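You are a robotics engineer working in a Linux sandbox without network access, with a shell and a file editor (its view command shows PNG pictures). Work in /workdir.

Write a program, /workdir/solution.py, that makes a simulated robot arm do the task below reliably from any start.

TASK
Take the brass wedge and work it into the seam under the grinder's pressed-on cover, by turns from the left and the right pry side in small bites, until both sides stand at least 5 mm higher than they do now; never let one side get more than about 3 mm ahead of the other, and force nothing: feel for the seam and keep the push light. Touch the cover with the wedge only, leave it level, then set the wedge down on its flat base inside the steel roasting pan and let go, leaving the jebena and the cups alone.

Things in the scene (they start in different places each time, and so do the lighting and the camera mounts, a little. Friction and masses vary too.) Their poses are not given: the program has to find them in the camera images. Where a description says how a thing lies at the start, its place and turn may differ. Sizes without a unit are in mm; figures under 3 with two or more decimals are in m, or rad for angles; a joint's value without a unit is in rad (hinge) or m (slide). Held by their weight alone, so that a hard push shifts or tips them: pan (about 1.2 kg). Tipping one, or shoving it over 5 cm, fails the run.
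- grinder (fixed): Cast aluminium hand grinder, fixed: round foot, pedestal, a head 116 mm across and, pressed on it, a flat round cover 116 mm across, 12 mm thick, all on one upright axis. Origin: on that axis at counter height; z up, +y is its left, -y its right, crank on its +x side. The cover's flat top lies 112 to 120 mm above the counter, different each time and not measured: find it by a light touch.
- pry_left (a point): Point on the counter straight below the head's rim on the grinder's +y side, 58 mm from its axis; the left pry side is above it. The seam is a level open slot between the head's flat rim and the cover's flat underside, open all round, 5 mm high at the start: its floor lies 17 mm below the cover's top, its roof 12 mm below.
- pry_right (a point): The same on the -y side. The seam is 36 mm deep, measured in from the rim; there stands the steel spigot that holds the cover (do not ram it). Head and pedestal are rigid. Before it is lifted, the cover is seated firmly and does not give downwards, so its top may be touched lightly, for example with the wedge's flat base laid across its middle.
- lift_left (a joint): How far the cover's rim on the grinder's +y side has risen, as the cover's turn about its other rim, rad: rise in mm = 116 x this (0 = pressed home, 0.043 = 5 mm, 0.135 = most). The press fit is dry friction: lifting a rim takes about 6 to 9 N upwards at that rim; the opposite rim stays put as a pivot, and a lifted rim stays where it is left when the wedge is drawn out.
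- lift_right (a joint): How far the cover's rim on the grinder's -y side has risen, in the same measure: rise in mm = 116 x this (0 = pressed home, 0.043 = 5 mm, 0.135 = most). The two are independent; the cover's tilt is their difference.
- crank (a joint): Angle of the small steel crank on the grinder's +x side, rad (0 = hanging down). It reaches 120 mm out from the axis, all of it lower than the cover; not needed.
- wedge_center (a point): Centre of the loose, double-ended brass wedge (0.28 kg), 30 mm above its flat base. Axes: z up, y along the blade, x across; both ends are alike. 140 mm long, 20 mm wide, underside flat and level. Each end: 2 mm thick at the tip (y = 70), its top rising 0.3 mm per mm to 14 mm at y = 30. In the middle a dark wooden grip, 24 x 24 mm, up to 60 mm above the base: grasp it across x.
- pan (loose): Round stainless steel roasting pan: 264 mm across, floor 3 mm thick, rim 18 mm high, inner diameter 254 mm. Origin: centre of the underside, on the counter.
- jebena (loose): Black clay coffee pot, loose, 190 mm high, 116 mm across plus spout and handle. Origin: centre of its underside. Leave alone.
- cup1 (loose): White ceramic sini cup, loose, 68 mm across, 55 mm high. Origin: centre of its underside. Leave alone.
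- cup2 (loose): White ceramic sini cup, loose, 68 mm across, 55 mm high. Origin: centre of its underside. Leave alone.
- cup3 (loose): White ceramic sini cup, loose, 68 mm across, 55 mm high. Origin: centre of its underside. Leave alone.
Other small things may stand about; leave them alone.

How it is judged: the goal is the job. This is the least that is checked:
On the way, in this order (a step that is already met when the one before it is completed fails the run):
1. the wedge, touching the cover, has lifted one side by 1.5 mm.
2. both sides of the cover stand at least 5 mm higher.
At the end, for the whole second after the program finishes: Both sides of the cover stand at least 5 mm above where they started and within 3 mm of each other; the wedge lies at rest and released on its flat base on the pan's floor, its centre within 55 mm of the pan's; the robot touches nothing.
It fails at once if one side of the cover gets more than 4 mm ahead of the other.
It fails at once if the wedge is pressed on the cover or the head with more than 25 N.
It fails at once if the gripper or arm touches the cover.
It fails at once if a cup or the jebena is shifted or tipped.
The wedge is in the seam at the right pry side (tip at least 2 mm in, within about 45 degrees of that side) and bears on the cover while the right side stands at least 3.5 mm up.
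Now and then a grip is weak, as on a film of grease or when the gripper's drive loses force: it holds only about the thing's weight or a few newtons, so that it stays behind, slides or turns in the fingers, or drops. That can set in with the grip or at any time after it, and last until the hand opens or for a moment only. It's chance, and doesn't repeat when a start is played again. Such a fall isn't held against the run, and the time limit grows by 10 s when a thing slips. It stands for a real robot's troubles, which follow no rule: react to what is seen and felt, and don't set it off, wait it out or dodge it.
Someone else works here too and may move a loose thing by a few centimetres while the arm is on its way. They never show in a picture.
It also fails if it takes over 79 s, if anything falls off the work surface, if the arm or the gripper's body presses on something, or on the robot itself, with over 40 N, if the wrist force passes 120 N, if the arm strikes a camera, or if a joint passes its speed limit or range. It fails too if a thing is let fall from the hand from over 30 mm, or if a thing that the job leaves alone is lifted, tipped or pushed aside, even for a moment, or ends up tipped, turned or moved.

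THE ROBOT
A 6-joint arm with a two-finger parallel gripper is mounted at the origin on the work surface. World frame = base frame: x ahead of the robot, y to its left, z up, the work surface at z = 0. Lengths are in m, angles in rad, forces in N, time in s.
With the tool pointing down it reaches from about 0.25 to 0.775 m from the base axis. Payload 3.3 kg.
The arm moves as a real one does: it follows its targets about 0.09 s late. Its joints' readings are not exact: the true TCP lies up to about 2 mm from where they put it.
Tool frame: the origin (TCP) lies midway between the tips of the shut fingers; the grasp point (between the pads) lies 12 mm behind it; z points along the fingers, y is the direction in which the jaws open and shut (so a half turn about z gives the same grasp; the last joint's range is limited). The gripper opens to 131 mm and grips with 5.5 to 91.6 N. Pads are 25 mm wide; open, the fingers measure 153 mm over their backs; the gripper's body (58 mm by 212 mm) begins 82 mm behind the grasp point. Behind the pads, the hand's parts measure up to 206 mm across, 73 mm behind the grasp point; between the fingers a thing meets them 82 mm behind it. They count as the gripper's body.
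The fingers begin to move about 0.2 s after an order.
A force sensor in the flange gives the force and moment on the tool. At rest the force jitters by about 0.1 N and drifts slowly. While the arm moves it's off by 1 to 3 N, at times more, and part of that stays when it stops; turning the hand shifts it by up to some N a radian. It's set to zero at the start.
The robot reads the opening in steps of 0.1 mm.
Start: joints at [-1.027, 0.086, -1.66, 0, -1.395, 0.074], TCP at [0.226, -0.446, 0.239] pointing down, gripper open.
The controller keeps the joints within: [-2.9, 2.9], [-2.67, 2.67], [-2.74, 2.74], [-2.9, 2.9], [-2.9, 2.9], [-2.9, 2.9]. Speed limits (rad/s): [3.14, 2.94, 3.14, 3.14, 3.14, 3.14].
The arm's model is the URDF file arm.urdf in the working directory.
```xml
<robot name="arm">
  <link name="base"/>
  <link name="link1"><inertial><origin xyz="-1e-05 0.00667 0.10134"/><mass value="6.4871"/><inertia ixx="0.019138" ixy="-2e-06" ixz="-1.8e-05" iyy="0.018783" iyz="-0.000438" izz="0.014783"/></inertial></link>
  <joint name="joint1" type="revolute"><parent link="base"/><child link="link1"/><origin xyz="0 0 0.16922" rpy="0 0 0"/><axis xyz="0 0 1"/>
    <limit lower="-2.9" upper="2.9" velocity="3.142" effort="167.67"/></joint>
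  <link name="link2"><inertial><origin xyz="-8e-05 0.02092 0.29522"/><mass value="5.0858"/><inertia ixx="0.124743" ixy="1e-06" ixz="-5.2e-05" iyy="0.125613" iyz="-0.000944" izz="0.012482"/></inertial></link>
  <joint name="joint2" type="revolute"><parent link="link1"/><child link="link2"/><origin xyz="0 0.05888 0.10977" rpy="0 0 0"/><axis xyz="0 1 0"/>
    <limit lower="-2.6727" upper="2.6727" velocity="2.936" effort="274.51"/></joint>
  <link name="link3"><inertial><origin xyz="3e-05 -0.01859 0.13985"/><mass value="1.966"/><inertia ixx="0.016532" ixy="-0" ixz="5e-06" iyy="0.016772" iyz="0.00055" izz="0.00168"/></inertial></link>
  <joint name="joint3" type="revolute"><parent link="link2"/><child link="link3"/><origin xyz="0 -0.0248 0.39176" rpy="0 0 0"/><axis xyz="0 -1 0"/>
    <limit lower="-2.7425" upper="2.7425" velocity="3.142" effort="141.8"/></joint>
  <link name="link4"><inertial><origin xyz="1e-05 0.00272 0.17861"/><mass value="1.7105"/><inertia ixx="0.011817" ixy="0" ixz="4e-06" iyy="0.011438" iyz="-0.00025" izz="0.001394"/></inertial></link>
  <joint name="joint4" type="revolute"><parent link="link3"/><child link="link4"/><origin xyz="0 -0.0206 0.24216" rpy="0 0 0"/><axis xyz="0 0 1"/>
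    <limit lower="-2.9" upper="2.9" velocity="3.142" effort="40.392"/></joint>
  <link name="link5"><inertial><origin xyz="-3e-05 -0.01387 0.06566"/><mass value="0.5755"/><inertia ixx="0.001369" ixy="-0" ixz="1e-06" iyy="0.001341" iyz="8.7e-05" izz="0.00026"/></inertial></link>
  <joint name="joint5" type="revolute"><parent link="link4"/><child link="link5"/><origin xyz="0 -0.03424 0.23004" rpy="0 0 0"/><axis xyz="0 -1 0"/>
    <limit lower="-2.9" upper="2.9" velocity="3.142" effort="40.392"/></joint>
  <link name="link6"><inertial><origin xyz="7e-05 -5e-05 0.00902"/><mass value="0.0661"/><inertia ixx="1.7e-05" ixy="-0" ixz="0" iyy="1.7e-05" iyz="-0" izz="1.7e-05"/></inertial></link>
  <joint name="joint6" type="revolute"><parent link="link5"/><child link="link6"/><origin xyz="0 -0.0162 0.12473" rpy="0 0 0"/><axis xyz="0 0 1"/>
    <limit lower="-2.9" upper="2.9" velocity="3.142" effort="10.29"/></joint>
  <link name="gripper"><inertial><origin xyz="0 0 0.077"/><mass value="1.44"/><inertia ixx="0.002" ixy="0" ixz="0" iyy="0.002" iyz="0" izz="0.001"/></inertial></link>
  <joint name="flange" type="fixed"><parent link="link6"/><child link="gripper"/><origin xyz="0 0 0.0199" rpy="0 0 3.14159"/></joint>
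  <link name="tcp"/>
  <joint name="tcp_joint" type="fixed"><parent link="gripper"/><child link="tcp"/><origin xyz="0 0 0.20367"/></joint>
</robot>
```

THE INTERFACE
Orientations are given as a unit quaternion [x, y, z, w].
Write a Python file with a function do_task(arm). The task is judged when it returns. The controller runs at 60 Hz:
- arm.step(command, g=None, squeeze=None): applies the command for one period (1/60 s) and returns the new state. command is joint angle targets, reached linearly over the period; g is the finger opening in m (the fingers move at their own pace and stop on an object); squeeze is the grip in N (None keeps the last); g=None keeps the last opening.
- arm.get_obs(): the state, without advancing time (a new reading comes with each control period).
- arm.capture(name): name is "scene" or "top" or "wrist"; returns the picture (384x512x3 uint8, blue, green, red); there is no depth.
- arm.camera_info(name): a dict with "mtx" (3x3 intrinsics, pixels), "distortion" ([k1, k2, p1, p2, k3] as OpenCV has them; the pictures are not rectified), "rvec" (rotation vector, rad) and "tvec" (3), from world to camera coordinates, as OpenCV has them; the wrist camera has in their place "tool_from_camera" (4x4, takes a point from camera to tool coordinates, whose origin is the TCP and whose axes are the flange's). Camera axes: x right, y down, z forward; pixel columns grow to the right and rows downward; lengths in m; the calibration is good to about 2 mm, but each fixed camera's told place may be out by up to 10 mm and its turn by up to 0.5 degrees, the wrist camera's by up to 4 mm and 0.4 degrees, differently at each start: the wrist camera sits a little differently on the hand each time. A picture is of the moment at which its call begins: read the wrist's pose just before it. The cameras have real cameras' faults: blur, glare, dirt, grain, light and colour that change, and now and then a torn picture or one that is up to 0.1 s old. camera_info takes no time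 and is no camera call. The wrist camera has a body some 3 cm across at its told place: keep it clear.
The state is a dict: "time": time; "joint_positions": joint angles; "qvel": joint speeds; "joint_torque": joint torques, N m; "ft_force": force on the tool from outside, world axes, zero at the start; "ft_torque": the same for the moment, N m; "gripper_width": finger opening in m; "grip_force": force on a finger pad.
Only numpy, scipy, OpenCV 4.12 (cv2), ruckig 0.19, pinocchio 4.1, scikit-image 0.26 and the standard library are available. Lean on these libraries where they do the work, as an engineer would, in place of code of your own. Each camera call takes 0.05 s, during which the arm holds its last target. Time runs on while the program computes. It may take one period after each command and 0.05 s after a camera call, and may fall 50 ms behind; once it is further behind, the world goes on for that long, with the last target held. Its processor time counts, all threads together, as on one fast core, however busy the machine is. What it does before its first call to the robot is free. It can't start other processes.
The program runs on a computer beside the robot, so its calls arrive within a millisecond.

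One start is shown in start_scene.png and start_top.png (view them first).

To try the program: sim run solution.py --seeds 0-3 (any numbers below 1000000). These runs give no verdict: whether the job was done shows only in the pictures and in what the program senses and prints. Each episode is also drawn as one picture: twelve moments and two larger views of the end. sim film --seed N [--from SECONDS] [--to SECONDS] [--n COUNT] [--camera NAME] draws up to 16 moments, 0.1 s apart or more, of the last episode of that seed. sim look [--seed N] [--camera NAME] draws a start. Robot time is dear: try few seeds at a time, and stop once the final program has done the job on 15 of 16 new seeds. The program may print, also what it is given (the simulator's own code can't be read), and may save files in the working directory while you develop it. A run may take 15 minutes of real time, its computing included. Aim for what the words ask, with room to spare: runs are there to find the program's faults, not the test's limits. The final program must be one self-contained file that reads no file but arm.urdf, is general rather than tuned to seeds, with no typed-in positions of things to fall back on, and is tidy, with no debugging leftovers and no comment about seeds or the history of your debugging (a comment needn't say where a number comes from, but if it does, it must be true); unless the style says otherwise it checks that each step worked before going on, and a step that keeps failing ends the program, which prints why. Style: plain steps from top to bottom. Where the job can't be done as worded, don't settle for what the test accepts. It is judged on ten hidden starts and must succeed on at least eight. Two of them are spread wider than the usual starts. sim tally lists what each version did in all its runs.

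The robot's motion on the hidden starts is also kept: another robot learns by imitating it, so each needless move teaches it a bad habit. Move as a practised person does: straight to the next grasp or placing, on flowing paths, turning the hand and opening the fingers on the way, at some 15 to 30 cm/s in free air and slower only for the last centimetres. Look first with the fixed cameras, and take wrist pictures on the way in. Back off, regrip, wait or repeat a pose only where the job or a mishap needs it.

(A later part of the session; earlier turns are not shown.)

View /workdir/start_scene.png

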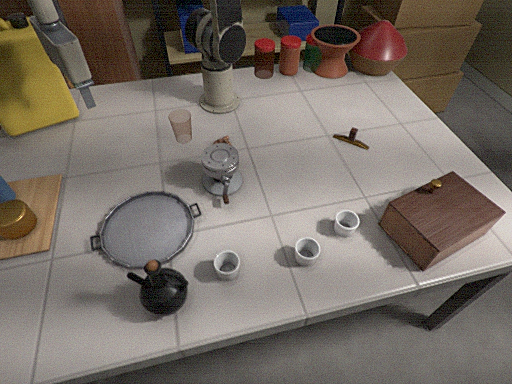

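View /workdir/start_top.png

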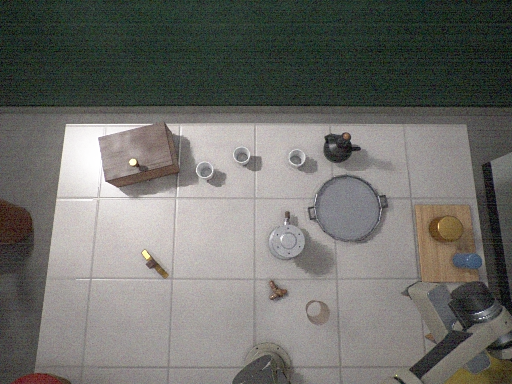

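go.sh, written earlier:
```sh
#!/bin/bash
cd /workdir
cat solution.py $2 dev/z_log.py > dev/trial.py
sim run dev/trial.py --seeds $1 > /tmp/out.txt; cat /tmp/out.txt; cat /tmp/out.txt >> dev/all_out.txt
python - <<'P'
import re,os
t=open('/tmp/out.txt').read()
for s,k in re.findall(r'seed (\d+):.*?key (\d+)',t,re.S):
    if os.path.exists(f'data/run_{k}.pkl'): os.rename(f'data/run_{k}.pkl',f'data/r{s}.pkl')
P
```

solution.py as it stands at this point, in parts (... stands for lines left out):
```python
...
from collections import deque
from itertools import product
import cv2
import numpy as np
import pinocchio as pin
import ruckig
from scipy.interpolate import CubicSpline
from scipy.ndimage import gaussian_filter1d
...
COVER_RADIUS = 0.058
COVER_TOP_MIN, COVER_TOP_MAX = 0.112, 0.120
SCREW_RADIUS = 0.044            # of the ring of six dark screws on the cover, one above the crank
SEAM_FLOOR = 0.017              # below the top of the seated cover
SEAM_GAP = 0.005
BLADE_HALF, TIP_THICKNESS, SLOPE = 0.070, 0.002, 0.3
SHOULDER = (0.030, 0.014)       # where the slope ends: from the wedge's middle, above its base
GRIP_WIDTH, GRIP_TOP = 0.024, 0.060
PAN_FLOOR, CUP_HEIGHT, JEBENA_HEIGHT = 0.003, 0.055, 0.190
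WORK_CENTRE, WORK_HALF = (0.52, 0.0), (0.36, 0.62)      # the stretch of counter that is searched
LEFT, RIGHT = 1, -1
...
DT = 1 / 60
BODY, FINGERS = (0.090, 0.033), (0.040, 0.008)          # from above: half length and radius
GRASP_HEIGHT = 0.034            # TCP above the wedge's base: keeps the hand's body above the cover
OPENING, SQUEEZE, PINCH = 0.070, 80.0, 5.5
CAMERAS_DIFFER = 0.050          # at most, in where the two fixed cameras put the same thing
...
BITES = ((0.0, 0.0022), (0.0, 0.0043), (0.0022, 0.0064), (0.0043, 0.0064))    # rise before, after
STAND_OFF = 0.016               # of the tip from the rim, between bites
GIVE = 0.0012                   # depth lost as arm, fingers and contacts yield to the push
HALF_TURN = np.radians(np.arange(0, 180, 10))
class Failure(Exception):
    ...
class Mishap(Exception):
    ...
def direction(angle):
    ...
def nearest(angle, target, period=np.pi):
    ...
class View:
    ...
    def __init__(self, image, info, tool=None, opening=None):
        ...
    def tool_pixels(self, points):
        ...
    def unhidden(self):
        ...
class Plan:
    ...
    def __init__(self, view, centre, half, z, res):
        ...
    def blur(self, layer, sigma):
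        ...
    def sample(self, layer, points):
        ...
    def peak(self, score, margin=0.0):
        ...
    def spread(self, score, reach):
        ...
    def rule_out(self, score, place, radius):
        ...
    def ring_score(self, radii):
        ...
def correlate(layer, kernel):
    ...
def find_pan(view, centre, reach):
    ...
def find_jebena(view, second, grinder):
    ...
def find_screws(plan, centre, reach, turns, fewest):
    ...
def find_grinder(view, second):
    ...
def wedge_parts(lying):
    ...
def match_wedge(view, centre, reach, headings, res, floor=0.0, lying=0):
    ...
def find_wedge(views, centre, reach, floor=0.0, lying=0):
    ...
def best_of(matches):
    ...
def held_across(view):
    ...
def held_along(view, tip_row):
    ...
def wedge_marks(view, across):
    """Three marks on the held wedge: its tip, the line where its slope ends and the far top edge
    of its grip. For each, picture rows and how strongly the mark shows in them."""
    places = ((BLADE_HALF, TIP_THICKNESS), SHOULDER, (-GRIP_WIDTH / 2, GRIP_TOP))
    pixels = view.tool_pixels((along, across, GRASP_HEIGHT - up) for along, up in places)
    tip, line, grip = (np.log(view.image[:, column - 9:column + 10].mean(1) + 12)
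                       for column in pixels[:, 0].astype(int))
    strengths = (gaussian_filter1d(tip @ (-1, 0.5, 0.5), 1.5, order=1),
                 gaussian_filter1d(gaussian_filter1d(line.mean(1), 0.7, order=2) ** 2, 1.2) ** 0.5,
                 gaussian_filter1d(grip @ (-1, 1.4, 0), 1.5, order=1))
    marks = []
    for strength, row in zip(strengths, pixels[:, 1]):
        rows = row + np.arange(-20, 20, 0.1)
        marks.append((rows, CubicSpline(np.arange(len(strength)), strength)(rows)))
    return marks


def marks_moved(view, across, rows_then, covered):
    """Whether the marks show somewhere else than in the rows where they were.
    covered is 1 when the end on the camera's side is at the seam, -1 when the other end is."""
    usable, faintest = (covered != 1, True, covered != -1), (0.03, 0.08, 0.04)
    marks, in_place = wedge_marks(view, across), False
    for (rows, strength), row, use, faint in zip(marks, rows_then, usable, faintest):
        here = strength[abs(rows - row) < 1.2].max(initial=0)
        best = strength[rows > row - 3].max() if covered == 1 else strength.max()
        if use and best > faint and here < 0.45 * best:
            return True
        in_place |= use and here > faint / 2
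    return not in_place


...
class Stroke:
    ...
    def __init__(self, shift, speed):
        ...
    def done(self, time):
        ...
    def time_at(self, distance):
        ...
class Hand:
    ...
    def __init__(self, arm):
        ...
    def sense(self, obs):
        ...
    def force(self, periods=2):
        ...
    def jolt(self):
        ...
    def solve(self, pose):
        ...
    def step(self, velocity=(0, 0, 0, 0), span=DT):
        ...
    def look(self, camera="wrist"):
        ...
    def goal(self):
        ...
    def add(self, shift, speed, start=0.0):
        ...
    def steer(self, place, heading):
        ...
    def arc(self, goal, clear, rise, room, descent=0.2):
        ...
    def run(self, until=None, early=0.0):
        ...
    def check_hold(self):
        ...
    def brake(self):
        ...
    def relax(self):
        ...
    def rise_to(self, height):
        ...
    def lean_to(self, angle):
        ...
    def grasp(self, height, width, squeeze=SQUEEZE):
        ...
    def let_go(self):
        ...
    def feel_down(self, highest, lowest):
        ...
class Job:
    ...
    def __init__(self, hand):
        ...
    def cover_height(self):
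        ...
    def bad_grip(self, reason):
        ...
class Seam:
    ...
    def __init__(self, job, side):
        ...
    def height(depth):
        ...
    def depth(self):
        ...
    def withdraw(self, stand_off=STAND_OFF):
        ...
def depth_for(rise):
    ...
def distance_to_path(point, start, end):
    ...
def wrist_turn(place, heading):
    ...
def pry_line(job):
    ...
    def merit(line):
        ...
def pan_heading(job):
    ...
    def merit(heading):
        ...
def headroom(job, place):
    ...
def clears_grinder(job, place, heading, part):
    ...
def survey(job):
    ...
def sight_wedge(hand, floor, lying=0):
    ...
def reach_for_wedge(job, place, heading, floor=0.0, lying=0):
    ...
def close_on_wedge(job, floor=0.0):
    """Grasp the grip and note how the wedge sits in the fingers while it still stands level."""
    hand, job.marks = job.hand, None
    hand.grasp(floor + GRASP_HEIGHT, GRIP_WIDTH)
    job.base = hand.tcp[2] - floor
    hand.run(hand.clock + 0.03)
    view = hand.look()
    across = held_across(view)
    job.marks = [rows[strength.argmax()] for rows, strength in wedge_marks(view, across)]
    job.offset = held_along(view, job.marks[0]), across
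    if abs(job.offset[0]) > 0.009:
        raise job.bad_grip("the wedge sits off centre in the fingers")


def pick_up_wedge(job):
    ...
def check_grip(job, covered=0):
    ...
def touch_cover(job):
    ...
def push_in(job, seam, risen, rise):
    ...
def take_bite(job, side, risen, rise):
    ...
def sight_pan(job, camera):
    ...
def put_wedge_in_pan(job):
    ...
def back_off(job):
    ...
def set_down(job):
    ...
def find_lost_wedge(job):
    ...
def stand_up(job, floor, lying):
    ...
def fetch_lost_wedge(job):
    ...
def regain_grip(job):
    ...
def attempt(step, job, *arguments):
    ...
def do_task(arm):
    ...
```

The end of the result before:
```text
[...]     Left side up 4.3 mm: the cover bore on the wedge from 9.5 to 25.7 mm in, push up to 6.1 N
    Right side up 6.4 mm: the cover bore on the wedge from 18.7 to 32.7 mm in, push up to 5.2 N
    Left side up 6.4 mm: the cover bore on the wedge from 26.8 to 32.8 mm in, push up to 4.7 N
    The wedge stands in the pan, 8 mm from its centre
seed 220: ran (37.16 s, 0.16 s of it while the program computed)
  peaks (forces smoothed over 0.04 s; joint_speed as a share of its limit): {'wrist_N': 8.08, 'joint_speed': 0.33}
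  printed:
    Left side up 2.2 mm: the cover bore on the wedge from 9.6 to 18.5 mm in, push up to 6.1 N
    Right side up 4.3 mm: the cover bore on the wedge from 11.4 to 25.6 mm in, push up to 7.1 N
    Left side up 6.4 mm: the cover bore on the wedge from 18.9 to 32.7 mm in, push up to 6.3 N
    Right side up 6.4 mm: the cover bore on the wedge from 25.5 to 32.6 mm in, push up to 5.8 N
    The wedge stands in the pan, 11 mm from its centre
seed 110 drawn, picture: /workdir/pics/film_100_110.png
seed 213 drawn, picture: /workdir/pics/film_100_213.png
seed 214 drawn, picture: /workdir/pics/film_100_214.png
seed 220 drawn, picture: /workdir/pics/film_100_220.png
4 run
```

```bash
cd /workdir && grep -o "upsets.*" dev/all_out.txt | sort | uniq -c | sort -rn | head -20; grep -n -B3 -A3 "gone weak" dev/all_out.txt | head -80; cat dev/crops.py; cat dev/pl.py
```

```bash
cd /workdir && sim film --seed 214 --from 9.5 --to 17 --n 16 --camera wrist; sim film --seed 110 --from 16.5 --to 19 --n 12 --camera wrist
```

```text
      4 upsets: ['wedge was moved 25 mm at 1.1 s']
      2 upsets: ['wedge was moved 32 mm at 0.9 s']
      1 upsets: ['wedge was moved 35 mm at 3.5 s']
      1 upsets: ['wedge was moved 26 mm at 2.8 s']
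      1 upsets: ['wedge was moved 22 mm at 1.6 s']
      1 upsets: ['wedge was moved 22 mm at 1.5 s']
      1 upsets: ['wedge was moved 20 mm at 1.0 s']
      1 upsets: ['wedge was moved 19 mm at 1.6 s']
      1 upsets: ['wedge was moved 19 mm at 1.5 s']
      1 upsets: ['wedge was moved 16 mm at 3.1 s']
371-    DBG sight 1.84 z 0.115 score 0.86 [0. 0.] 0.0
372-    DBG grasp 2.89 [ 81.5027 160.5208 274.9664] [0.033  0.0029 0.    ]
373-    INJECT carry 3.6417
374:    3.9 s, touch_cover: the grip has gone weak
375-    4.1 s, touch_cover: the wedge has left the fingers
376-    DBG lost wrist [(0.575717568397522, array([ 0.5052, -0.2138]), np.float64(1.0471975511965976), np.float64(0.0))]
377-    DBG sight 5.19 z 0.172 score 0.69 [ 0.0015 -0.009 ] 0.0
--
393-    DBG sight 2.25 z 0.080 score 0.90 [-0.0015  0.0015] -0.02666666666666666
394-    DBG grasp 3.32 [ 86.8061 166.2248 280.2722] [0.0329 0.0002 0.003 ]
395-    INJECT lift 3.5167
396:    3.7 s, touch_cover: the grip has gone weak
397-    3.9 s, touch_cover: the wedge has left the fingers
398-    DBG lost wrist [(0.7889482975006104, array([ 0.4084, -0.3176]), np.float64(0.0), np.float64(0.0))]
399-    DBG sight 4.53 z 0.111 score 0.92 [ 0.     -0.0015] -0.05333333333333333
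--
401-    DBG grasp 5.93 [ 91.7052 169.924  285.3711] [ 0.0329 -0.0024  0.0027]
402-    DBG touch 9.07 top 0.1169 [-0.0069 -0.0065] 0.3921868805981072 1.009153327123485
403-    INJECT front 10.4667
404:    11.2 s, take_bite: the grip has gone weak
405-    11.3 s, take_bite: the wedge has left the fingers
406-    DBG lost wrist [(0.7679970860481262, array([ 0.5795, -0.1151]), np.float64(1.2217304763960306), np.float64(0.0))]
407-    DBG sight 12.32 z 0.116 score 0.90 [0.0015 0.003 ] 0.07166666666666677
408-    DBG sight 12.67 z 0.082 score 0.92 [-0.0015 -0.003 ] 0.0
409-    DBG grasp 13.72 [ 86.3027 165.3214 281.468 ] [0.0327 0.0004 0.002 ]
410-    INJECT cross 18.3333
411:    18.6 s, take_bite: the grip has gone weak
412-    18.8 s, take_bite: the wedge has left the fingers
413-    DBG lost wrist [(0.7190779447555542, array([0.5965, 0.0095]), np.float64(1.5707963267948966), np.float64(0.0)), (0.669969379901886, array([0.5988, 0.0276]), np.float64(1.3962634015954636), np.float64(0.1191355721585015))]
414-    DBG sight 19.82 z 0.171 score 0.62 [0.0015 0.003 ] -0.20500000000000007
--
425-    DBG sight 1.79 z 0.116 score 0.90 [-0.0015 -0.0015] 0.02666666666666684
426-    DBG grasp 2.84 [ 83.4027 162.3208 276.8664] [0.033  0.0019 0.    ]
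427-    INJECT carry 3.5917
428:    3.8 s, touch_cover: the grip has gone weak
429-    4.0 s, touch_cover: the wedge has left the fingers
430-    DBG lost [(np.float64(0.72), [0.501, -0.215], 0.0, -1), (np.float64(0.71), [0.497, -0.215], 0.0, -1), (np.float64(0.58), [0.253, -0.031], 0.0, -1), (np.float64(0.51), [0.289, -0.035], 0.0, 1), (np.float64(0.5), [0.529, -0.251], 0.0, 1), (np.float64(0.5), [0.501, -0.215], 0.0, 0)]
431-    DBG sight 5.38 z 0.172 score 0.80 [-0.006  0.003] 0.09833333333333338
--
450-    DBG sight 1.82 z 0.116 score 0.91 [-0.006 -0.003] 0.0
451-    DBG grasp 2.87 [ 83.7002 162.3182 277.0632] [ 0.0329  0.0018 -0.0008]
452-    INJECT carry 3.6167
453:    3.8 s, touch_cover: the grip has gone weak
454-    4.0 s, touch_cover: the wedge has left the fingers
455-    DBG lost [(0.71, [0.505, -0.214], 0.0, -1), (0.71, [0.497, -0.214], 0.0, -1), (0.57, [0.285, -0.002], 0.0, -1), (0.51, [0.289, -0.034], 0.0, 1), (0.5, [0.505, -0.214], 0.0, 0), (0.5, [0.529, -0.25], 0.0, 1)]
456-    DBG sight 5.38 z 0.172 score 0.82 [-0.0075  0.003 ] -0.05333333333333323
--
475-    DBG sight 1.82 z 0.116 score 0.90 [-0.0045 -0.0015] 0.02666666666666684
476-    DBG grasp 2.88 [ 81.4002 160.3182 274.7632] [ 0.033   0.003  -0.0008]
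477-    INJECT carry 3.625
478:    3.8 s, touch_cover: the grip has gone weak
479-    4.0 s, touch_cover: the wedge has left the fingers
480-    DBG lost [(0.71, [0.505, -0.221], 0.0, -1), (0.7, [0.513, -0.221], 0.0, -1), (0.56, [0.285, -0.005], 0.0, -1), (0.51, [0.285, -0.037], 0.0, 1), (0.5, [0.537, -0.257], 0.0, 1), (0.49, [0.513, -0.221], 0.0, 0)]
481-    DBG sight 5.38 z 0.174 score 0.83 [ 0. -0.] 0.05333333333333323
--
486-    DBG grasp 16.92 [ 86.7018 166.02   281.2653] [ 0.0329  0.0002 -0.0003]
487-    DBG touch 20.55 top 0.1176 [-0.0008 -0.0046] 0.9210740842027845 1.0129154440257637
488-    INJECT seam 28.8333
489:    29.1 s, take_bite: the grip has gone weak
490-    29.1 s, take_bite: the wedge has left the fingers
491-    DBG lost [(0.55, [0.627, 0.202], 0.0, -1), (0.54, [0.619, 0.21], 0.0, -1), (0.47, [0.627, 0.206], 0.0, 0), (0.41, [0.655, 0.17], 0.0, 1), (0.39, [0.659, 0.182], 0.0, 0), (0.32, [0.643, 0.214], 0.0, 1)]
492-    DBG sight 30.79 z 0.181 score 0.78 [-0.0045  0.0075] 0.0
--
514-    DBG grasp 2.77 [ 87.5061 165.9248 280.9722] [ 0.033  -0.0002  0.003 ]
515-    DBG touch 5.89 top 0.1170 [-0.007  -0.0066] 0.38157055709153215 1.010115363235752
516-    INJECT cross 10.625
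517:    10.8 s, take_bite: the grip has gone weak
518-    11.0 s, take_bite: the wedge has left the fingers
519-    DBG lost [(0.67, [0.599, 0.028], 0.119, 0), (0.67, [0.599, 0.032], 0.119, 0), (0.61, [0.611, 0.032], 0.119, 1), (0.56, [0.611, 0.04], 0.119, 1), (0.5, [0.508, 0.066], 0.0, 1), (0.49, [0.5, 0.062], 0.0, 0)]
520-    DBG sight 12.55 z 0.175 score 0.83 [0.0015 0.003 ] 0.05333333333333323
--
525-    DBG grasp 19.12 [ 84.2002 163.8188 279.9648] [0.0327 0.0015 0.0013]
526-    DBG pan top 35.18 0.38 [0.    0.002]
527-    INJECT pan 35.5
528:    35.7 s, put_wedge_in_pan: the grip has gone weak
529-    35.9 s, put_wedge_in_pan: the wedge has left the fingers
530-    DBG lost [(0.81, [0.492, 0.26], 0.0, 1), (0.81, [0.48, 0.248], 0.0, 1), (0.8, [0.472, 0.252], 0.0, 1), (0.71, [0.48, 0.26], 0.0, 0), (0.71, [0.468, 0.26], 0.0, 0), (0.54, [0.464, 0.26], 0.0, -1)]
531-    DBG sight 37.64 z 0.177 score 0.85 [-0.009 -0.012] 0.0
--
552-    DBG grasp 2.77 [ 90.9054 170.2243 284.5718] [ 0.0332 -0.002   0.0005]
import pickle,cv2,sys,numpy as np
rows=[]
for arg in sys.argv[1:]:
    s,ts=arg.split(':'); log,pics,tr=pickle.load(open(f'data/r{s}.pkl','rb')); ims=[]
    for T in map(float,ts.split(',')):
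        n,o,im,info=min([p for p in pics if p[0]=='wrist'],key=lambda p:abs(p[1]['time']+.05-T))
        c=cv2.resize(im[60:315,190:280],None,fx=2.6,fy=2.6,interpolation=cv2.INTER_CUBIC); cv2.putText(c,f"{s} {o['time']:.1f}",(3,14),0,.5,(0,255,255)); ims.append(c)
    while len(ims)<8: ims.append(ims[0]*0)
    rows.append(np.hstack(ims))
cv2.imwrite('pics/b.png',np.vstack(rows))
import pickle,cv2,sys,numpy as np
exec(open('dev/mot.py').read())
src=open('dev/p2.py').read(); exec(src[src.index('def plot'):src.index('S=[]')])
log,pics,tr=pickle.load(open(f'data/r{sys.argv[1]}.pkl','rb'))
t=np.array([l[2]['time'] for l in log]); Tm=np.array([fk(l[2]['joint_positions']) for l in log]); X=Tm[:,:3,3]; C=np.array([fk(l[0])[:3,3] for l in log])
F=np.array([l[2]['ft_force'] for l in log]); W=np.array([l[2]['gripper_width'] for l in log]); G=np.array([l[2]['grip_force'] for l in log]); Tq=np.array([l[2]['ft_torque'] for l in log])
t0=float(sys.argv[2]) if len(sys.argv)>2 else 0; t1=float(sys.argv[3]) if len(sys.argv)>3 else t[-1]
V=np.gradient(X,t,axis=0)
S=[('x',[X[:,0]*1e3,C[:,0]*1e3]),('y',[X[:,1]*1e3,C[:,1]*1e3]),('z',[X[:,2]*1e3,C[:,2]*1e3]),('speed',[np.linalg.norm(V,axis=1)]),('F',list(F.T)),('T',list(Tq.T)),('w,grip',[W*1e3,G])]
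cv2.imwrite('pics/a.png',plot(S,t,t0,t1,H=190,W=1700))
ims=[]
for n,o,im,info in pics:
    if t0<=o['time']<=t1+.2:
        im=im.copy(); cv2.putText(im,f"{n} {o['time']:.2f}",(5,375),0,.7,(0,255,255),2); ims.append(im)
if len(ims)>16: ims=[ims[int(i)] for i in np.linspace(0,len(ims)-1,16)]
while len(ims)%4: ims.append(ims[0]*0)
if ims: cv2.imwrite('pics/b.png',cv2.resize(np.vstack([np.hstack(ims[i:i+4]) for i in range(0,len(ims),4)]),None,fx=.8,fy=.8,interpolation=cv2.INTER_AREA))
```

```text
picture: /workdir/pics/part_2_214.png
picture: /workdir/pics/part_3_110.png
```

View /workdir/pics/part_2_214.png

View /workdir/pics/part_3_110.png

```bash
cd /workdir && grep -n -A12 "^seed 11:" dev/all_out.txt | cut -c1-220 | head -60; sim tally | tail -6
```

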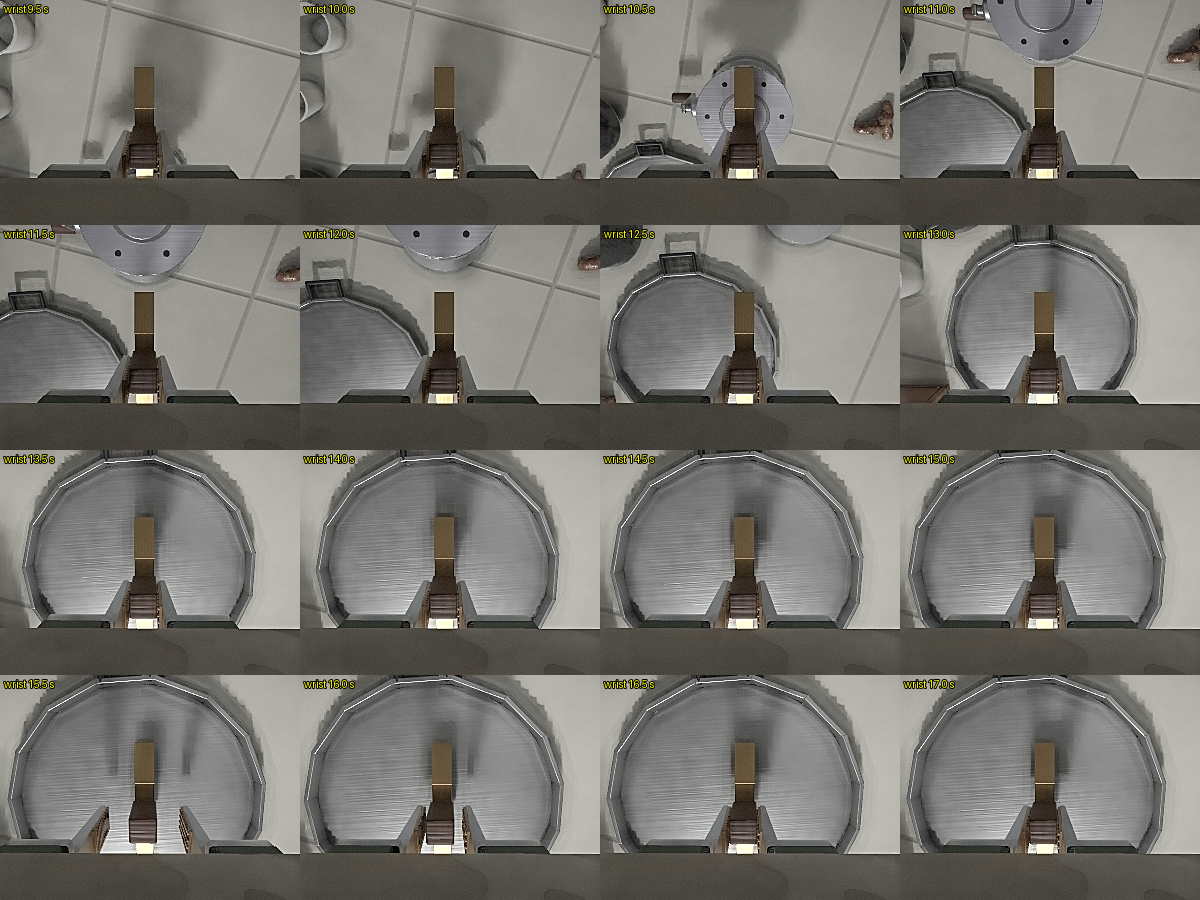

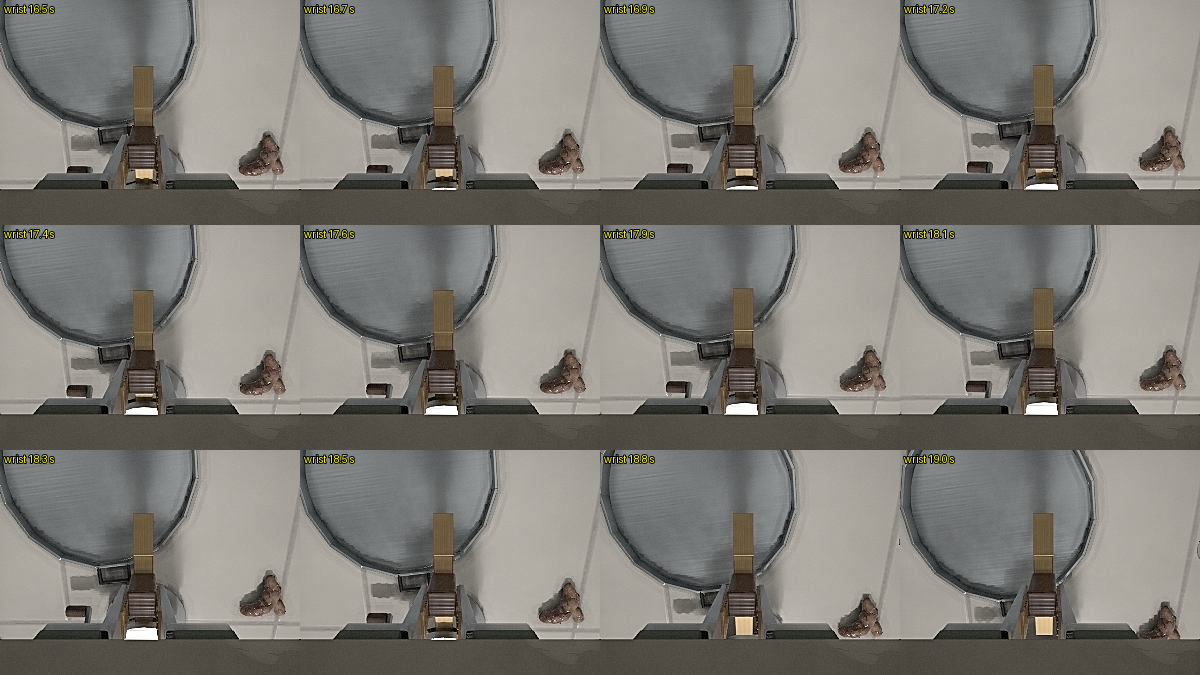

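```text
265:seed 11: ran (44.89 s, 0.17 s of it while the program computed)
266-  peaks (forces smoothed over 0.04 s; joint_speed as a share of its limit): {'wrist_N': 11.09, 'joint_speed': 0.52}
267-  printed:
268-    DBG sight 1.39 z 0.175 score 0.80 [0.009  0.0045] 0.05333333333333323
269-    DBG sight 1.74 z 0.115 score 0.87 [ 0.     -0.0015] 0.0
270-    DBG grasp 2.79 [ 84.3065 161.4259 272.8745] [0.0329 0.0015 0.0013]
271-    DBG touch 5.81 top 0.1127 [0.009  0.0051] -0.007671221983609384 0.9854701415820651 4
272-    DBG marks 8.74 row 84 0.31 0.11
273-    DBG marks 8.74 row 161 0.37 0.12
274-    DBG marks 8.79 row 84 0.07 0.11
275-    DBG marks 8.79 row 161 0.15 0.17
276-    9.6 s, take_bite: the wedge has slipped in the fingers
277-    DBG sight 13.18 z 0.033 score 0.79 [-0.0045 -0.0045] 0.0
version 21, dev/trial.py: 1 runs, on seeds 15; peak wrist force 8 N, highest fall 0 mm, largest shift of a thing to be left alone 0 mm
version 22, dev/trial.py: 1 runs, on seeds 14; peak wrist force 12 N, highest fall 0 mm, largest shift of a thing to be left alone 0 mm
version 23, dev/trial.py: 1 runs, on seeds 17; peak wrist force 9 N, highest fall 29 mm, largest shift of a thing to be left alone 0 mm
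version 24, dev/trial.py: 1 runs, on seeds 18; peak wrist force 11 N, highest fall 97 mm, largest shift of a thing to be left alone 0 mm
version 25, solution.py: 12 runs, on seeds 100-111; peak wrist force 16 N, highest fall 0 mm, largest shift of a thing to be left alone 0 mm
version 26, solution.py as it stands: 4 runs, on seeds 110,213-214,220; peak wrist force 13 N, highest fall 1 mm, largest shift of a thing to be left alone 0 mm
```

```bash
cd /workdir && dev/go.sh 214 && cat > dev/mm.py <<'E'
import pickle,sys
exec(open('solution.py').read())
log,pics,_=pickle.load(open(f'data/r{sys.argv[1]}.pkl','rb'))
m=pin.buildModelFromUrdf('arm.urdf'); d=m.createData(); f=m.getFrameId('tcp')
marks=None
for n,o,im,info in pics:
    if n!='wrist': continue
    if o['grip_force']<3: marks=None; continue
    pin.framesForwardKinematics(m,d,o['joint_positions']); v=View(im,info,d.oMf[f].homogeneous.copy(),o['gripper_width'])
    if marks is None: ac=held_across(v); marks=[r[s.argmax()] for r,s in wedge_marks(v,ac)]; print('marks',np.round(marks,1))
    print('%.2f g%.0f'%(o['time'],o['grip_force']),' | '.join('%+5.1f best %.2f here %.2f'%(r[s.argmax()]-row,s.max(),s[abs(r-row)<1.2].max()) for (r,s),row in zip(wedge_marks(v,ac),marks)),[int(marks_moved(v,ac,marks,c)) for c in (1,0,-1)])
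E
python dev/mm.py 214
```

```text
seed 214: ran (37.15 s, 0.23 s of it while the program computed)
  peaks (forces smoothed over 0.04 s; joint_speed as a share of its limit): {'wrist_N': 10.9, 'joint_speed': 0.6}; upsets: ['wedge was moved 24 mm at 1.3 s']
  printed:
    Right side up 2.2 mm: the cover bore on the wedge from 10.1 to 18.6 mm in, push up to 6.2 N
    At 11.3 s, in take_bite: the wedge has slipped in the fingers
    Left side up 4.3 mm: the cover bore on the wedge from 8.7 to 25.6 mm in, push up to 5.5 N
    Right side up 6.4 mm: the cover bore on the wedge from 17.7 to 32.7 mm in, push up to 4.2 N
    Left side up 6.4 mm: the cover bore on the wedge from 24.0 to 32.7 mm in, push up to 4.6 N
    The wedge stands in the pan, 9 mm from its centre
    key 844574 end 35.7667
seed 214 drawn, picture: /workdir/pics/film_101_214.png
1 run
marks [ 88.8 167.4 279.1]
3.00 g80  +0.0 best 0.09 here 0.09 |  +0.0 best 0.18 here 0.18 |  +0.0 best 0.12 here 0.12 [0, 0, 0]
3.50 g80  -0.0 best 0.09 here 0.09 |  -0.0 best 0.10 here 0.10 |  -0.0 best 0.11 here 0.11 [0, 0, 0]
5.40 g80  +0.2 best 0.10 here 0.10 |  -1.3 best 0.42 here 0.42 | +18.5 best 0.04 here -0.01 [1, 1, 0]
5.45 g80  +0.2 best 0.10 here 0.10 |  -1.2 best 0.54 here 0.54 | +18.5 best 0.04 here -0.01 [0, 0, 0]
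6.63 g80  +0.2 best 0.10 here 0.10 |  -1.3 best 0.45 here 0.45 | +18.5 best 0.04 here -0.02 [1, 1, 0]
7.00 g80  +0.4 best 0.09 here 0.09 |  -1.5 best 0.26 here 0.26 | +18.9 best 0.04 here -0.02 [1, 1, 0]
7.67 g80  +0.4 best 0.10 here 0.10 |  -1.4 best 0.31 here 0.31 | +14.3 best 0.05 here -0.02 [1, 1, 0]
8.03 g80  +0.4 best 0.10 here 0.10 |  -1.4 best 0.30 here 0.29 | +14.2 best 0.04 here -0.01 [0, 0, 0]
8.40 g80  +0.3 best 0.09 here 0.09 |  -1.4 best 0.28 here 0.27 |  +7.8 best 0.04 here -0.01 [0, 0, 0]
8.75 g80  +0.3 best 0.10 here 0.10 |  -1.4 best 0.28 here 0.27 |  +6.3 best 0.04 here 0.01 [0, 0, 0]
9.05 g80  +0.2 best 0.10 here 0.10 |  -1.3 best 0.36 here 0.36 |  -0.9 best 0.06 here 0.06 [0, 0, 0]
9.63 g80  +0.1 best 0.09 here 0.09 |  -1.5 best 0.28 here 0.28 | +18.8 best 0.04 here -0.02 [1, 1, 0]
11.30 g80  +0.6 best 0.10 here 0.10 |  -1.4 best 0.33 here 0.33 | +18.4 best 0.06 here -0.02 [1, 1, 0]
11.35 g80  +0.6 best 0.10 here 0.10 |  -1.4 best 0.42 here 0.42 | +18.5 best 0.06 here -0.02 [1, 1, 0]
marks [ 89.4 166.9 298. ]
16.17 g80  +0.0 best 0.09 here 0.09 |  +0.0 best 0.24 here 0.24 |  +0.0 best 0.05 here 0.05 [0, 0, 0]
17.68 g80  +1.2 best 0.11 here 0.11 |  +0.1 best 0.28 here 0.28 |  -0.5 best 0.06 here 0.06 [0, 0, 0]
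18.05 g80  +1.2 best 0.10 here 0.10 |  -0.0 best 0.26 here 0.26 |  -0.6 best 0.05 here 0.05 [0, 0, 0]
18.73 g80 +11.4 best 0.10 here 0.00 |  +0.1 best 0.30 here 0.30 |  -0.6 best 0.05 here 0.05 [0, 1, 1]
19.10 g80 +17.6 best 0.05 here 0.00 |  +0.1 best 0.29 here 0.29 |  -0.6 best 0.05 here 0.05 [0, 1, 1]
19.47 g80  +7.1 best 0.00 here 0.00 |  +0.1 best 0.28 here 0.28 |  -0.6 best 0.05 here 0.05 [0, 0, 0]
19.83 g80 +17.6 best 0.00 here 0.00 |  +0.1 best 0.24 here 0.24 |  -0.5 best 0.05 here 0.05 [0, 0, 0]
20.20 g80 -15.7 best 0.01 here -0.00 |  +0.1 best 0.21 here 0.21 |  -0.7 best 0.05 here 0.05 [0, 0, 0]
20.57 g80  -8.1 best 0.01 here 0.00 |  +0.0 best 0.23 here 0.23 |  -0.5 best 0.05 here 0.05 [0, 0, 0]
20.63 g80  -7.6 best 0.01 here -0.00 |  -0.0 best 0.24 here 0.24 |  -0.5 best 0.05 here 0.05 [0, 0, 0]
21.30 g80  +1.0 best 0.10 here 0.10 |  +0.1 best 0.25 here 0.25 |  -0.4 best 0.06 here 0.06 [0, 0, 0]
22.97 g80  +0.6 best 0.10 here 0.10 |  +0.3 best 0.46 here 0.46 |  -0.4 best 0.05 here 0.05 [0, 0, 0]
23.33 g80  +0.8 best 0.09 here 0.09 |  -0.0 best 0.27 here 0.27 |  -0.2 best 0.04 here 0.04 [0, 0, 0]
24.00 g80  +0.7 best 0.09 here 0.09 |  +0.1 best 0.31 here 0.31 |  -3.9 best 0.05 here 0.01 [1, 1, 0]
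24.37 g80  +0.7 best 0.10 here 0.10 |  +0.1 best 0.28 here 0.28 |  -4.2 best 0.04 here 0.00 [0, 0, 0]
24.73 g80  +0.6 best 0.09 here 0.09 |  +0.1 best 0.31 here 0.31 | -13.6 best 0.05 here -0.06 [0, 1, 0]
25.10 g80  +0.3 best 0.09 here 0.09 |  +0.1 best 0.27 here 0.27 | -17.9 best 0.06 here -0.04 [0, 1, 0]
25.47 g80  +0.2 best 0.09 here 0.09 |  +0.1 best 0.28 here 0.28 | -17.6 best 0.09 here -0.04 [0, 1, 0]
25.83 g80  +0.4 best 0.09 here 0.09 |  +0.0 best 0.27 here 0.27 | -17.8 best 0.07 here -0.02 [0, 1, 0]
26.20 g80  +0.4 best 0.09 here 0.09 |  +0.1 best 0.35 here 0.35 | -17.9 best 0.07 here -0.02 [0, 1, 0]
26.27 g80  +0.4 best 0.09 here 0.09 |  +0.2 best 0.37 here 0.37 | -17.9 best 0.06 here -0.02 [0, 1, 0]
27.00 g80  +0.7 best 0.09 here 0.09 |  +0.0 best 0.25 here 0.25 |  -0.5 best 0.05 here 0.05 [0, 0, 0]
28.70 g80  +1.1 best 0.10 here 0.10 |  +0.1 best 0.33 here 0.33 |  -0.5 best 0.06 here 0.06 [0, 0, 0]
29.07 g80  +1.2 best 0.10 here 0.10 |  +0.0 best 0.26 here 0.26 |  -0.6 best 0.05 here 0.05 [0, 0, 0]
29.75 g80 +12.1 best 0.10 here 0.00 |  +0.1 best 0.28 here 0.28 |  -0.5 best 0.06 here 0.06 [0, 1, 1]
30.12 g80 +17.6 best 0.07 here 0.00 |  +0.1 best 0.27 here 0.27 |  -0.5 best 0.06 here 0.06 [0, 1, 1]
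30.48 g80 -21.8 best 0.01 here 0.00 |  -0.0 best 0.26 here 0.26 |  -0.5 best 0.05 here 0.05 [0, 0, 0]
30.85 g80  -9.7 best 0.01 here 0.00 |  +0.2 best 0.31 here 0.31 |  -0.5 best 0.05 here 0.05 [0, 0, 0]
31.22 g80  -2.8 best 0.01 here 0.00 |  -0.0 best 0.20 here 0.20 |  -0.5 best 0.05 here 0.05 [0, 0, 0]
31.58 g80  +6.9 best 0.01 here 0.00 |  +0.2 best 0.38 here 0.38 |  -0.5 best 0.05 here 0.05 [0, 0, 0]
31.65 g80  +7.7 best 0.01 here 0.00 |  +0.3 best 0.42 here 0.42 |  -0.5 best 0.05 here 0.05 [0, 0, 0]
33.27 g80  +0.6 best 0.11 here 0.11 |  +0.2 best 0.34 here 0.34 |  -0.4 best 0.03 here 0.03 [0, 0, 0]
```

```bash
cd /workdir && cat > dev/cr2.py <<'E'
import pickle,cv2,sys,numpy as np
rows=[]
for arg in sys.argv[1:]:
    s,ts=arg.split(':'); log,pics,tr=pickle.load(open(f'data/r{s}.pkl','rb')); ims=[]
    for T in map(float,ts.split(',')):
        n,o,im,info=min([p for p in pics if p[0]=='wrist'],key=lambda p:abs(p[1]['time']-T))
        c=cv2.resize(im[200:320,205:290],None,fx=3,fy=3,interpolation=cv2.INTER_CUBIC); cv2.putText(c,f"{s} {o['time']:.1f}",(3,14),0,.5,(0,255,255))
        for r in (260,280,300): cv2.line(c,(0,(r-200)*3),(10,(r-200)*3),(0,0,255))
        ims.append(c)
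    while len(ims)<6: ims.append(ims[0]*0)
    rows.append(np.hstack(ims))
cv2.imwrite('pics/b.png',np.vstack(rows))
E
python dev/cr2.py 214:3.0,3.5,5.4,9.05,11.3,16.17 15:3,4,6,9,12,14 9:3,4,6,9,12,14
```

View /workdir/pics/b.png

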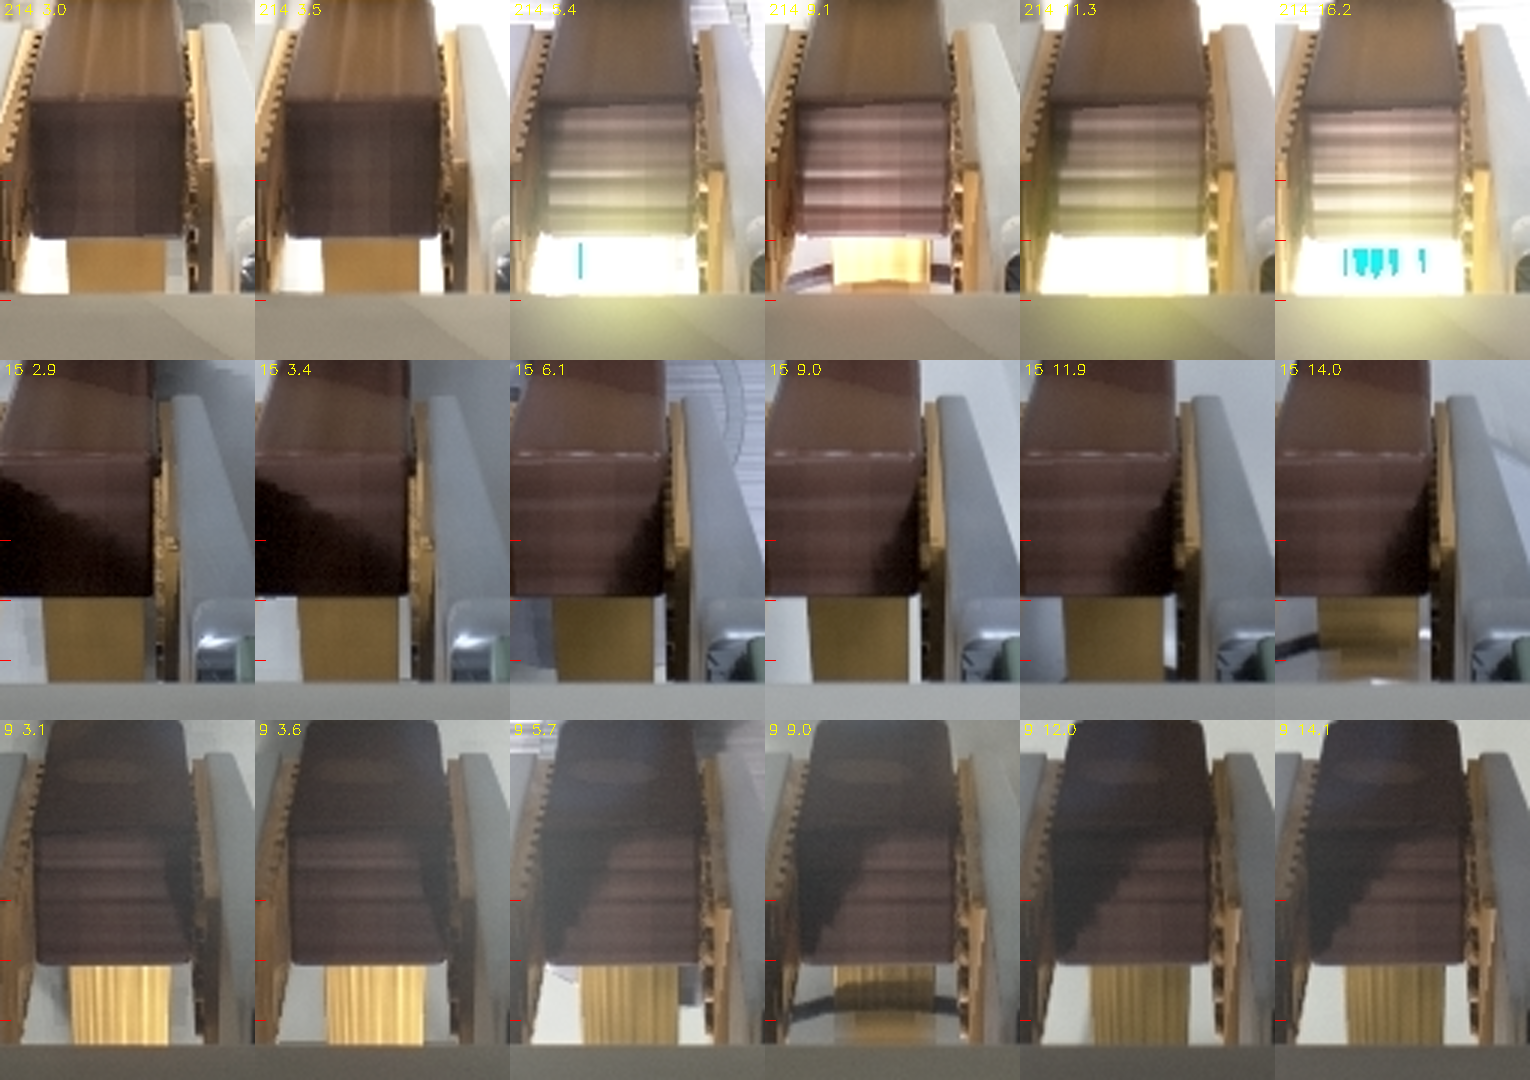

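```bash
cd /workdir && cp solution.py dev/sol_v26.py && python - <<'P'
s=open('solution.py').read()
s=s.replace('''    strengths = (gaussian_filter1d(tip @ (-1, 0.5, 0.5), 1.5, order=1),''','''    glare = np.interp(grip[:, 1], np.log((245, 262)), (0, 0.7))         # brass that shines white
    strengths = (gaussian_filter1d(tip @ (-1, 0.5, 0.5), 1.5, order=1),''')
s=s.replace("gaussian_filter1d(grip @ (-1, 1.4, 0), 1.5, order=1))","gaussian_filter1d(grip @ (-1, 1.4, 0) + glare, 1.5, order=1))")
open('solution.py','w').write(s)
P
cat > dev/mm2.py <<'E'
import pickle,sys,glob
import numpy as np
mods=[]
for f in ('dev/sol_v26.py','solution.py'):
    g={}; exec(open(f).read(),g); mods.append(g)
pin=mods[0]['pin']; m=pin.buildModelFromUrdf('arm.urdf'); d=m.createData(); fr=m.getFrameId('tcp')
for fn in sorted(glob.glob('data/r*.pkl')):
    log,pics,_=pickle.load(open(fn,'rb')); out=fn
    for M in mods:
        marks=None; al=[]; n_=0; det=0; tot=0; weak=9
        for n,o,im,info in pics:
            if n!='wrist': continue
            if o['grip_force']<3 or abs(o['gripper_width']-.024)>.002: marks=None; continue
            pin.framesForwardKinematics(m,d,o['joint_positions']); v=M['View'](im,info,d.oMf[fr].homogeneous.copy(),o['gripper_width'])
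            W=M['wedge_marks']
            if marks is None: ac=M['held_across'](v); marks=[r[s.argmax()] for r,s in W(v,ac)]; continue
            if o['time']>pics[-1][1]['time']-4.5: continue
            a=[M['marks_moved'](v,ac,marks,c) for c in (1,-1)]; n_+=1
            if all(a): al.append('B%.1f'%o['time'])
            elif a[0] and not a[1]:
                (r,s)=W(v,ac)[0]; al.append('g%.1f'%o['time'])
        out+='\n    n=%d '%n_+' '.join(al)
    print(out)
E
python dev/mm2.py; python dev/mm.py 214 | head -20
```

```text
data/r0.pkl
    n=38 
    n=38 
data/r1.pkl
    n=38 
    n=38 
data/r10.pkl
    n=40 
    n=40 g18.7
data/r11.pkl
    n=43 B8.7 B8.8
    n=43 B8.7 g26.8 g27.2 g27.6 g27.7
data/r12.pkl
    n=44 
    n=44 
data/r13.pkl
    n=40 
    n=40 
data/r14.pkl
    n=48 g24.1
    n=48 g24.1
data/r15.pkl
    n=45 
    n=45 
data/r16.pkl
    n=47 g27.7
    n=47 g27.7
data/r17.pkl
    n=47 
    n=47 
data/r18.pkl
    n=40 
    n=40 
data/r2.pkl
    n=38 
    n=38 
data/r20.pkl
    n=37 g17.6 g17.9 g28.6 g29.0
    n=37 g17.6 g17.9 g28.6 g29.0
data/r214.pkl
    n=40 g5.4 g6.6 g7.0 g7.7 g9.6 g11.3 g11.3 g24.0
    n=40 g17.7 g18.1 B18.7 B19.1 g19.5 g19.8 g20.2 g20.6 g20.6 g21.3 g23.0 g23.3 g24.0 g24.4 g24.7 g25.1 g25.5 g25.8 g26.2 g26.3 g27.0 g28.7 g29.1 B29.8 B30.1 g30.5 g30.9
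data/r3.pkl
    n=36 
    n=36 g18.8 g19.2 g19.3
data/r4.pkl
    n=37 
    n=37 
data/r5.pkl
    n=38 
    n=38 
data/r6.pkl
    n=36 g15.7 g16.1 g16.3 g26.0
    n=36 g15.7 g16.1 g16.3 g26.0
data/r7.pkl
    n=37 
    n=37 
data/r8.pkl
    n=37 
    n=37 
data/r9.pkl
    n=41 g19.1 g19.4
    n=41 g19.1 g19.4
marks [ 88.8 167.4 279.1]
3.00 g80  +0.0 best 0.09 here 0.09 |  +0.0 best 0.18 here 0.18 |  +0.0 best 0.12 here 0.12 [0, 0, 0]
3.50 g80  -0.0 best 0.09 here 0.09 |  -0.0 best 0.10 here 0.10 |  -0.0 best 0.11 here 0.11 [0, 0, 0]
5.40 g80  +0.2 best 0.10 here 0.10 |  -1.3 best 0.42 here 0.42 |  -0.7 best 0.15 here 0.15 [0, 0, 0]
5.45 g80  +0.2 best 0.10 here 0.10 |  -1.2 best 0.54 here 0.54 |  -0.5 best 0.17 here 0.17 [0, 0, 0]
6.63 g80  +0.2 best 0.10 here 0.10 |  -1.3 best 0.45 here 0.45 |  -1.5 best 0.11 here 0.11 [0, 0, 0]
7.00 g80  +0.4 best 0.09 here 0.09 |  -1.5 best 0.26 here 0.26 |  -1.7 best 0.13 here 0.11 [0, 0, 0]
7.67 g80  +0.4 best 0.10 here 0.10 |  -1.4 best 0.31 here 0.31 |  -1.1 best 0.12 here 0.12 [0, 0, 0]
8.03 g80  +0.4 best 0.10 here 0.10 |  -1.4 best 0.30 here 0.29 |  +7.3 best 0.12 here 0.12 [0, 0, 0]
8.40 g80  +0.3 best 0.09 here 0.09 |  -1.4 best 0.28 here 0.27 |  +5.3 best 0.14 here 0.14 [0, 0, 0]
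8.75 g80  +0.3 best 0.10 here 0.10 |  -1.4 best 0.28 here 0.27 |  -0.6 best 0.20 here 0.20 [0, 0, 0]
9.05 g80  +0.2 best 0.10 here 0.10 |  -1.3 best 0.36 here 0.36 |  -0.5 best 0.25 here 0.25 [0, 0, 0]
9.63 g80  +0.1 best 0.09 here 0.09 |  -1.5 best 0.28 here 0.28 |  -1.6 best 0.12 here 0.11 [0, 0, 0]
11.30 g80  +0.6 best 0.10 here 0.10 |  -1.4 best 0.33 here 0.33 |  -0.5 best 0.15 here 0.15 [0, 0, 0]
11.35 g80  +0.6 best 0.10 here 0.10 |  -1.4 best 0.42 here 0.42 |  -0.5 best 0.15 here 0.15 [0, 0, 0]
marks [ 89.4 166.9 265.6]
16.17 g80  +0.0 best 0.09 here 0.09 |  +0.0 best 0.24 here 0.24 |  +0.0 best 0.15 here 0.15 [0, 0, 0]
17.68 g80  +1.2 best 0.11 here 0.11 |  +0.1 best 0.28 here 0.28 | +14.8 best 0.15 here 0.01 [1, 1, 0]
18.05 g80  +1.2 best 0.10 here 0.10 |  -0.0 best 0.26 here 0.26 | +14.8 best 0.15 here 0.01 [1, 1, 0]
18.73 g80 +11.4 best 0.10 here 0.00 |  +0.1 best 0.30 here 0.30 | +15.0 best 0.16 here 0.01 [1, 1, 1]
```

```bash
cd /workdir && cp dev/sol_v26.py solution.py && python - <<'P'
s=open('solution.py').read()
s=s.replace('''    strengths = (gaussian_filter1d(tip @ (-1, 0.5, 0.5), 1.5, order=1),''','''    glare = grip[int(pixels[2, 1]) - 20:int(pixels[2, 1]) + 20, 1].max() > np.log(255)
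    strengths = (gaussian_filter1d(tip @ (-1, 0.5, 0.5), 1.5, order=1),''')
s=s.replace("gaussian_filter1d(grip @ (-1, 1.4, 0), 1.5, order=1))","gaussian_filter1d(grip @ (-1, 1.4, 0), 1.5, order=1) * (not glare))")
s=s.replace('''    of its grip. For each, picture rows and how strongly the mark shows in them."""''','''    of its grip, which glare can wipe out. For each, picture rows and how strongly it shows there."""''')
s=s.replace('''    for (rows, strength), row, use, faint in zip(marks, rows_then, usable, faintest):
        here = strength[abs(rows - row) < 1.2].max(initial=0)
        best = strength[rows > row - 3].max() if covered == 1 else strength.max()
        if use and best > faint and here < 0.45 * best:
            return True
        in_place |= use and here > faint / 2
''','''    for (rows, strength), row, use, faint in zip(marks, rows_then, usable, faintest):
        if not use or row is None:
            continue
        here = strength[abs(rows - row) < 1.2].max(initial=0)
        best = strength[rows > row - 3].max() if covered == 1 else strength.max()
        if best > faint and here < 0.45 * best:
            return True
        in_place |= here > faint / 2
''')
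s=s.replace('''    job.marks = [rows[strength.argmax()] for rows, strength in wedge_marks(view, across)]
''','''    job.marks = [rows[strength.argmax()] if strength.any() else None
                 for rows, strength in wedge_marks(view, across)]
''')
s=s.replace('''    """Three marks on the held wedge: its tip, the line where its slope ends and the far top edge
    of its grip, which glare can wipe out. For each, picture rows and how strongly it shows there."""''','''    """Three marks on the held wedge: its tip, the line where its slope ends and, unless there is
    glare, the far top edge of its grip. For each, picture rows and how strongly it shows there."""''')
open('solution.py','w').write(s)
P
awk 'length>100' solution.py; sed -i 's/marks=\[r\[s.argmax()\] for r,s in W(v,ac)\]/marks=[r[s.argmax()] if s.any() else None for r,s in W(v,ac)]/' dev/mm2.py; python dev/mm2.py | paste - - - | cut -c1-200
```

```text
data/r0.pkl	    n=38 	    n=38 
data/r1.pkl	    n=38 	    n=38 
data/r10.pkl	    n=40 	    n=40 
data/r11.pkl	    n=43 B8.7 B8.8	    n=43 B8.7 B8.8
data/r12.pkl	    n=44 	    n=44 
data/r13.pkl	    n=40 	    n=40 
data/r14.pkl	    n=48 g24.1	    n=48 g24.1
data/r15.pkl	    n=45 	    n=45 
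data/r16.pkl	    n=47 g27.7	    n=47 g27.7
data/r17.pkl	    n=47 	    n=47 
data/r18.pkl	    n=40 	    n=40 
data/r2.pkl	    n=38 	    n=38 
data/r20.pkl	    n=37 g17.6 g17.9 g28.6 g29.0	    n=37 g17.6 g17.9 g28.6 g29.0
data/r214.pkl	    n=40 g5.4 g6.6 g7.0 g7.7 g9.6 g11.3 g11.3 g24.0	    n=40 
data/r3.pkl	    n=36 	    n=36 
data/r4.pkl	    n=37 	    n=37 
data/r5.pkl	    n=38 	    n=38 
data/r6.pkl	    n=36 g15.7 g16.1 g16.3 g26.0	    n=36 g15.7 g16.1 g16.3 g26.0
data/r7.pkl	    n=37 	    n=37 
data/r8.pkl	    n=37 	    n=37 
data/r9.pkl	    n=41 g19.1 g19.4	    n=41 g19.1 g19.4
```

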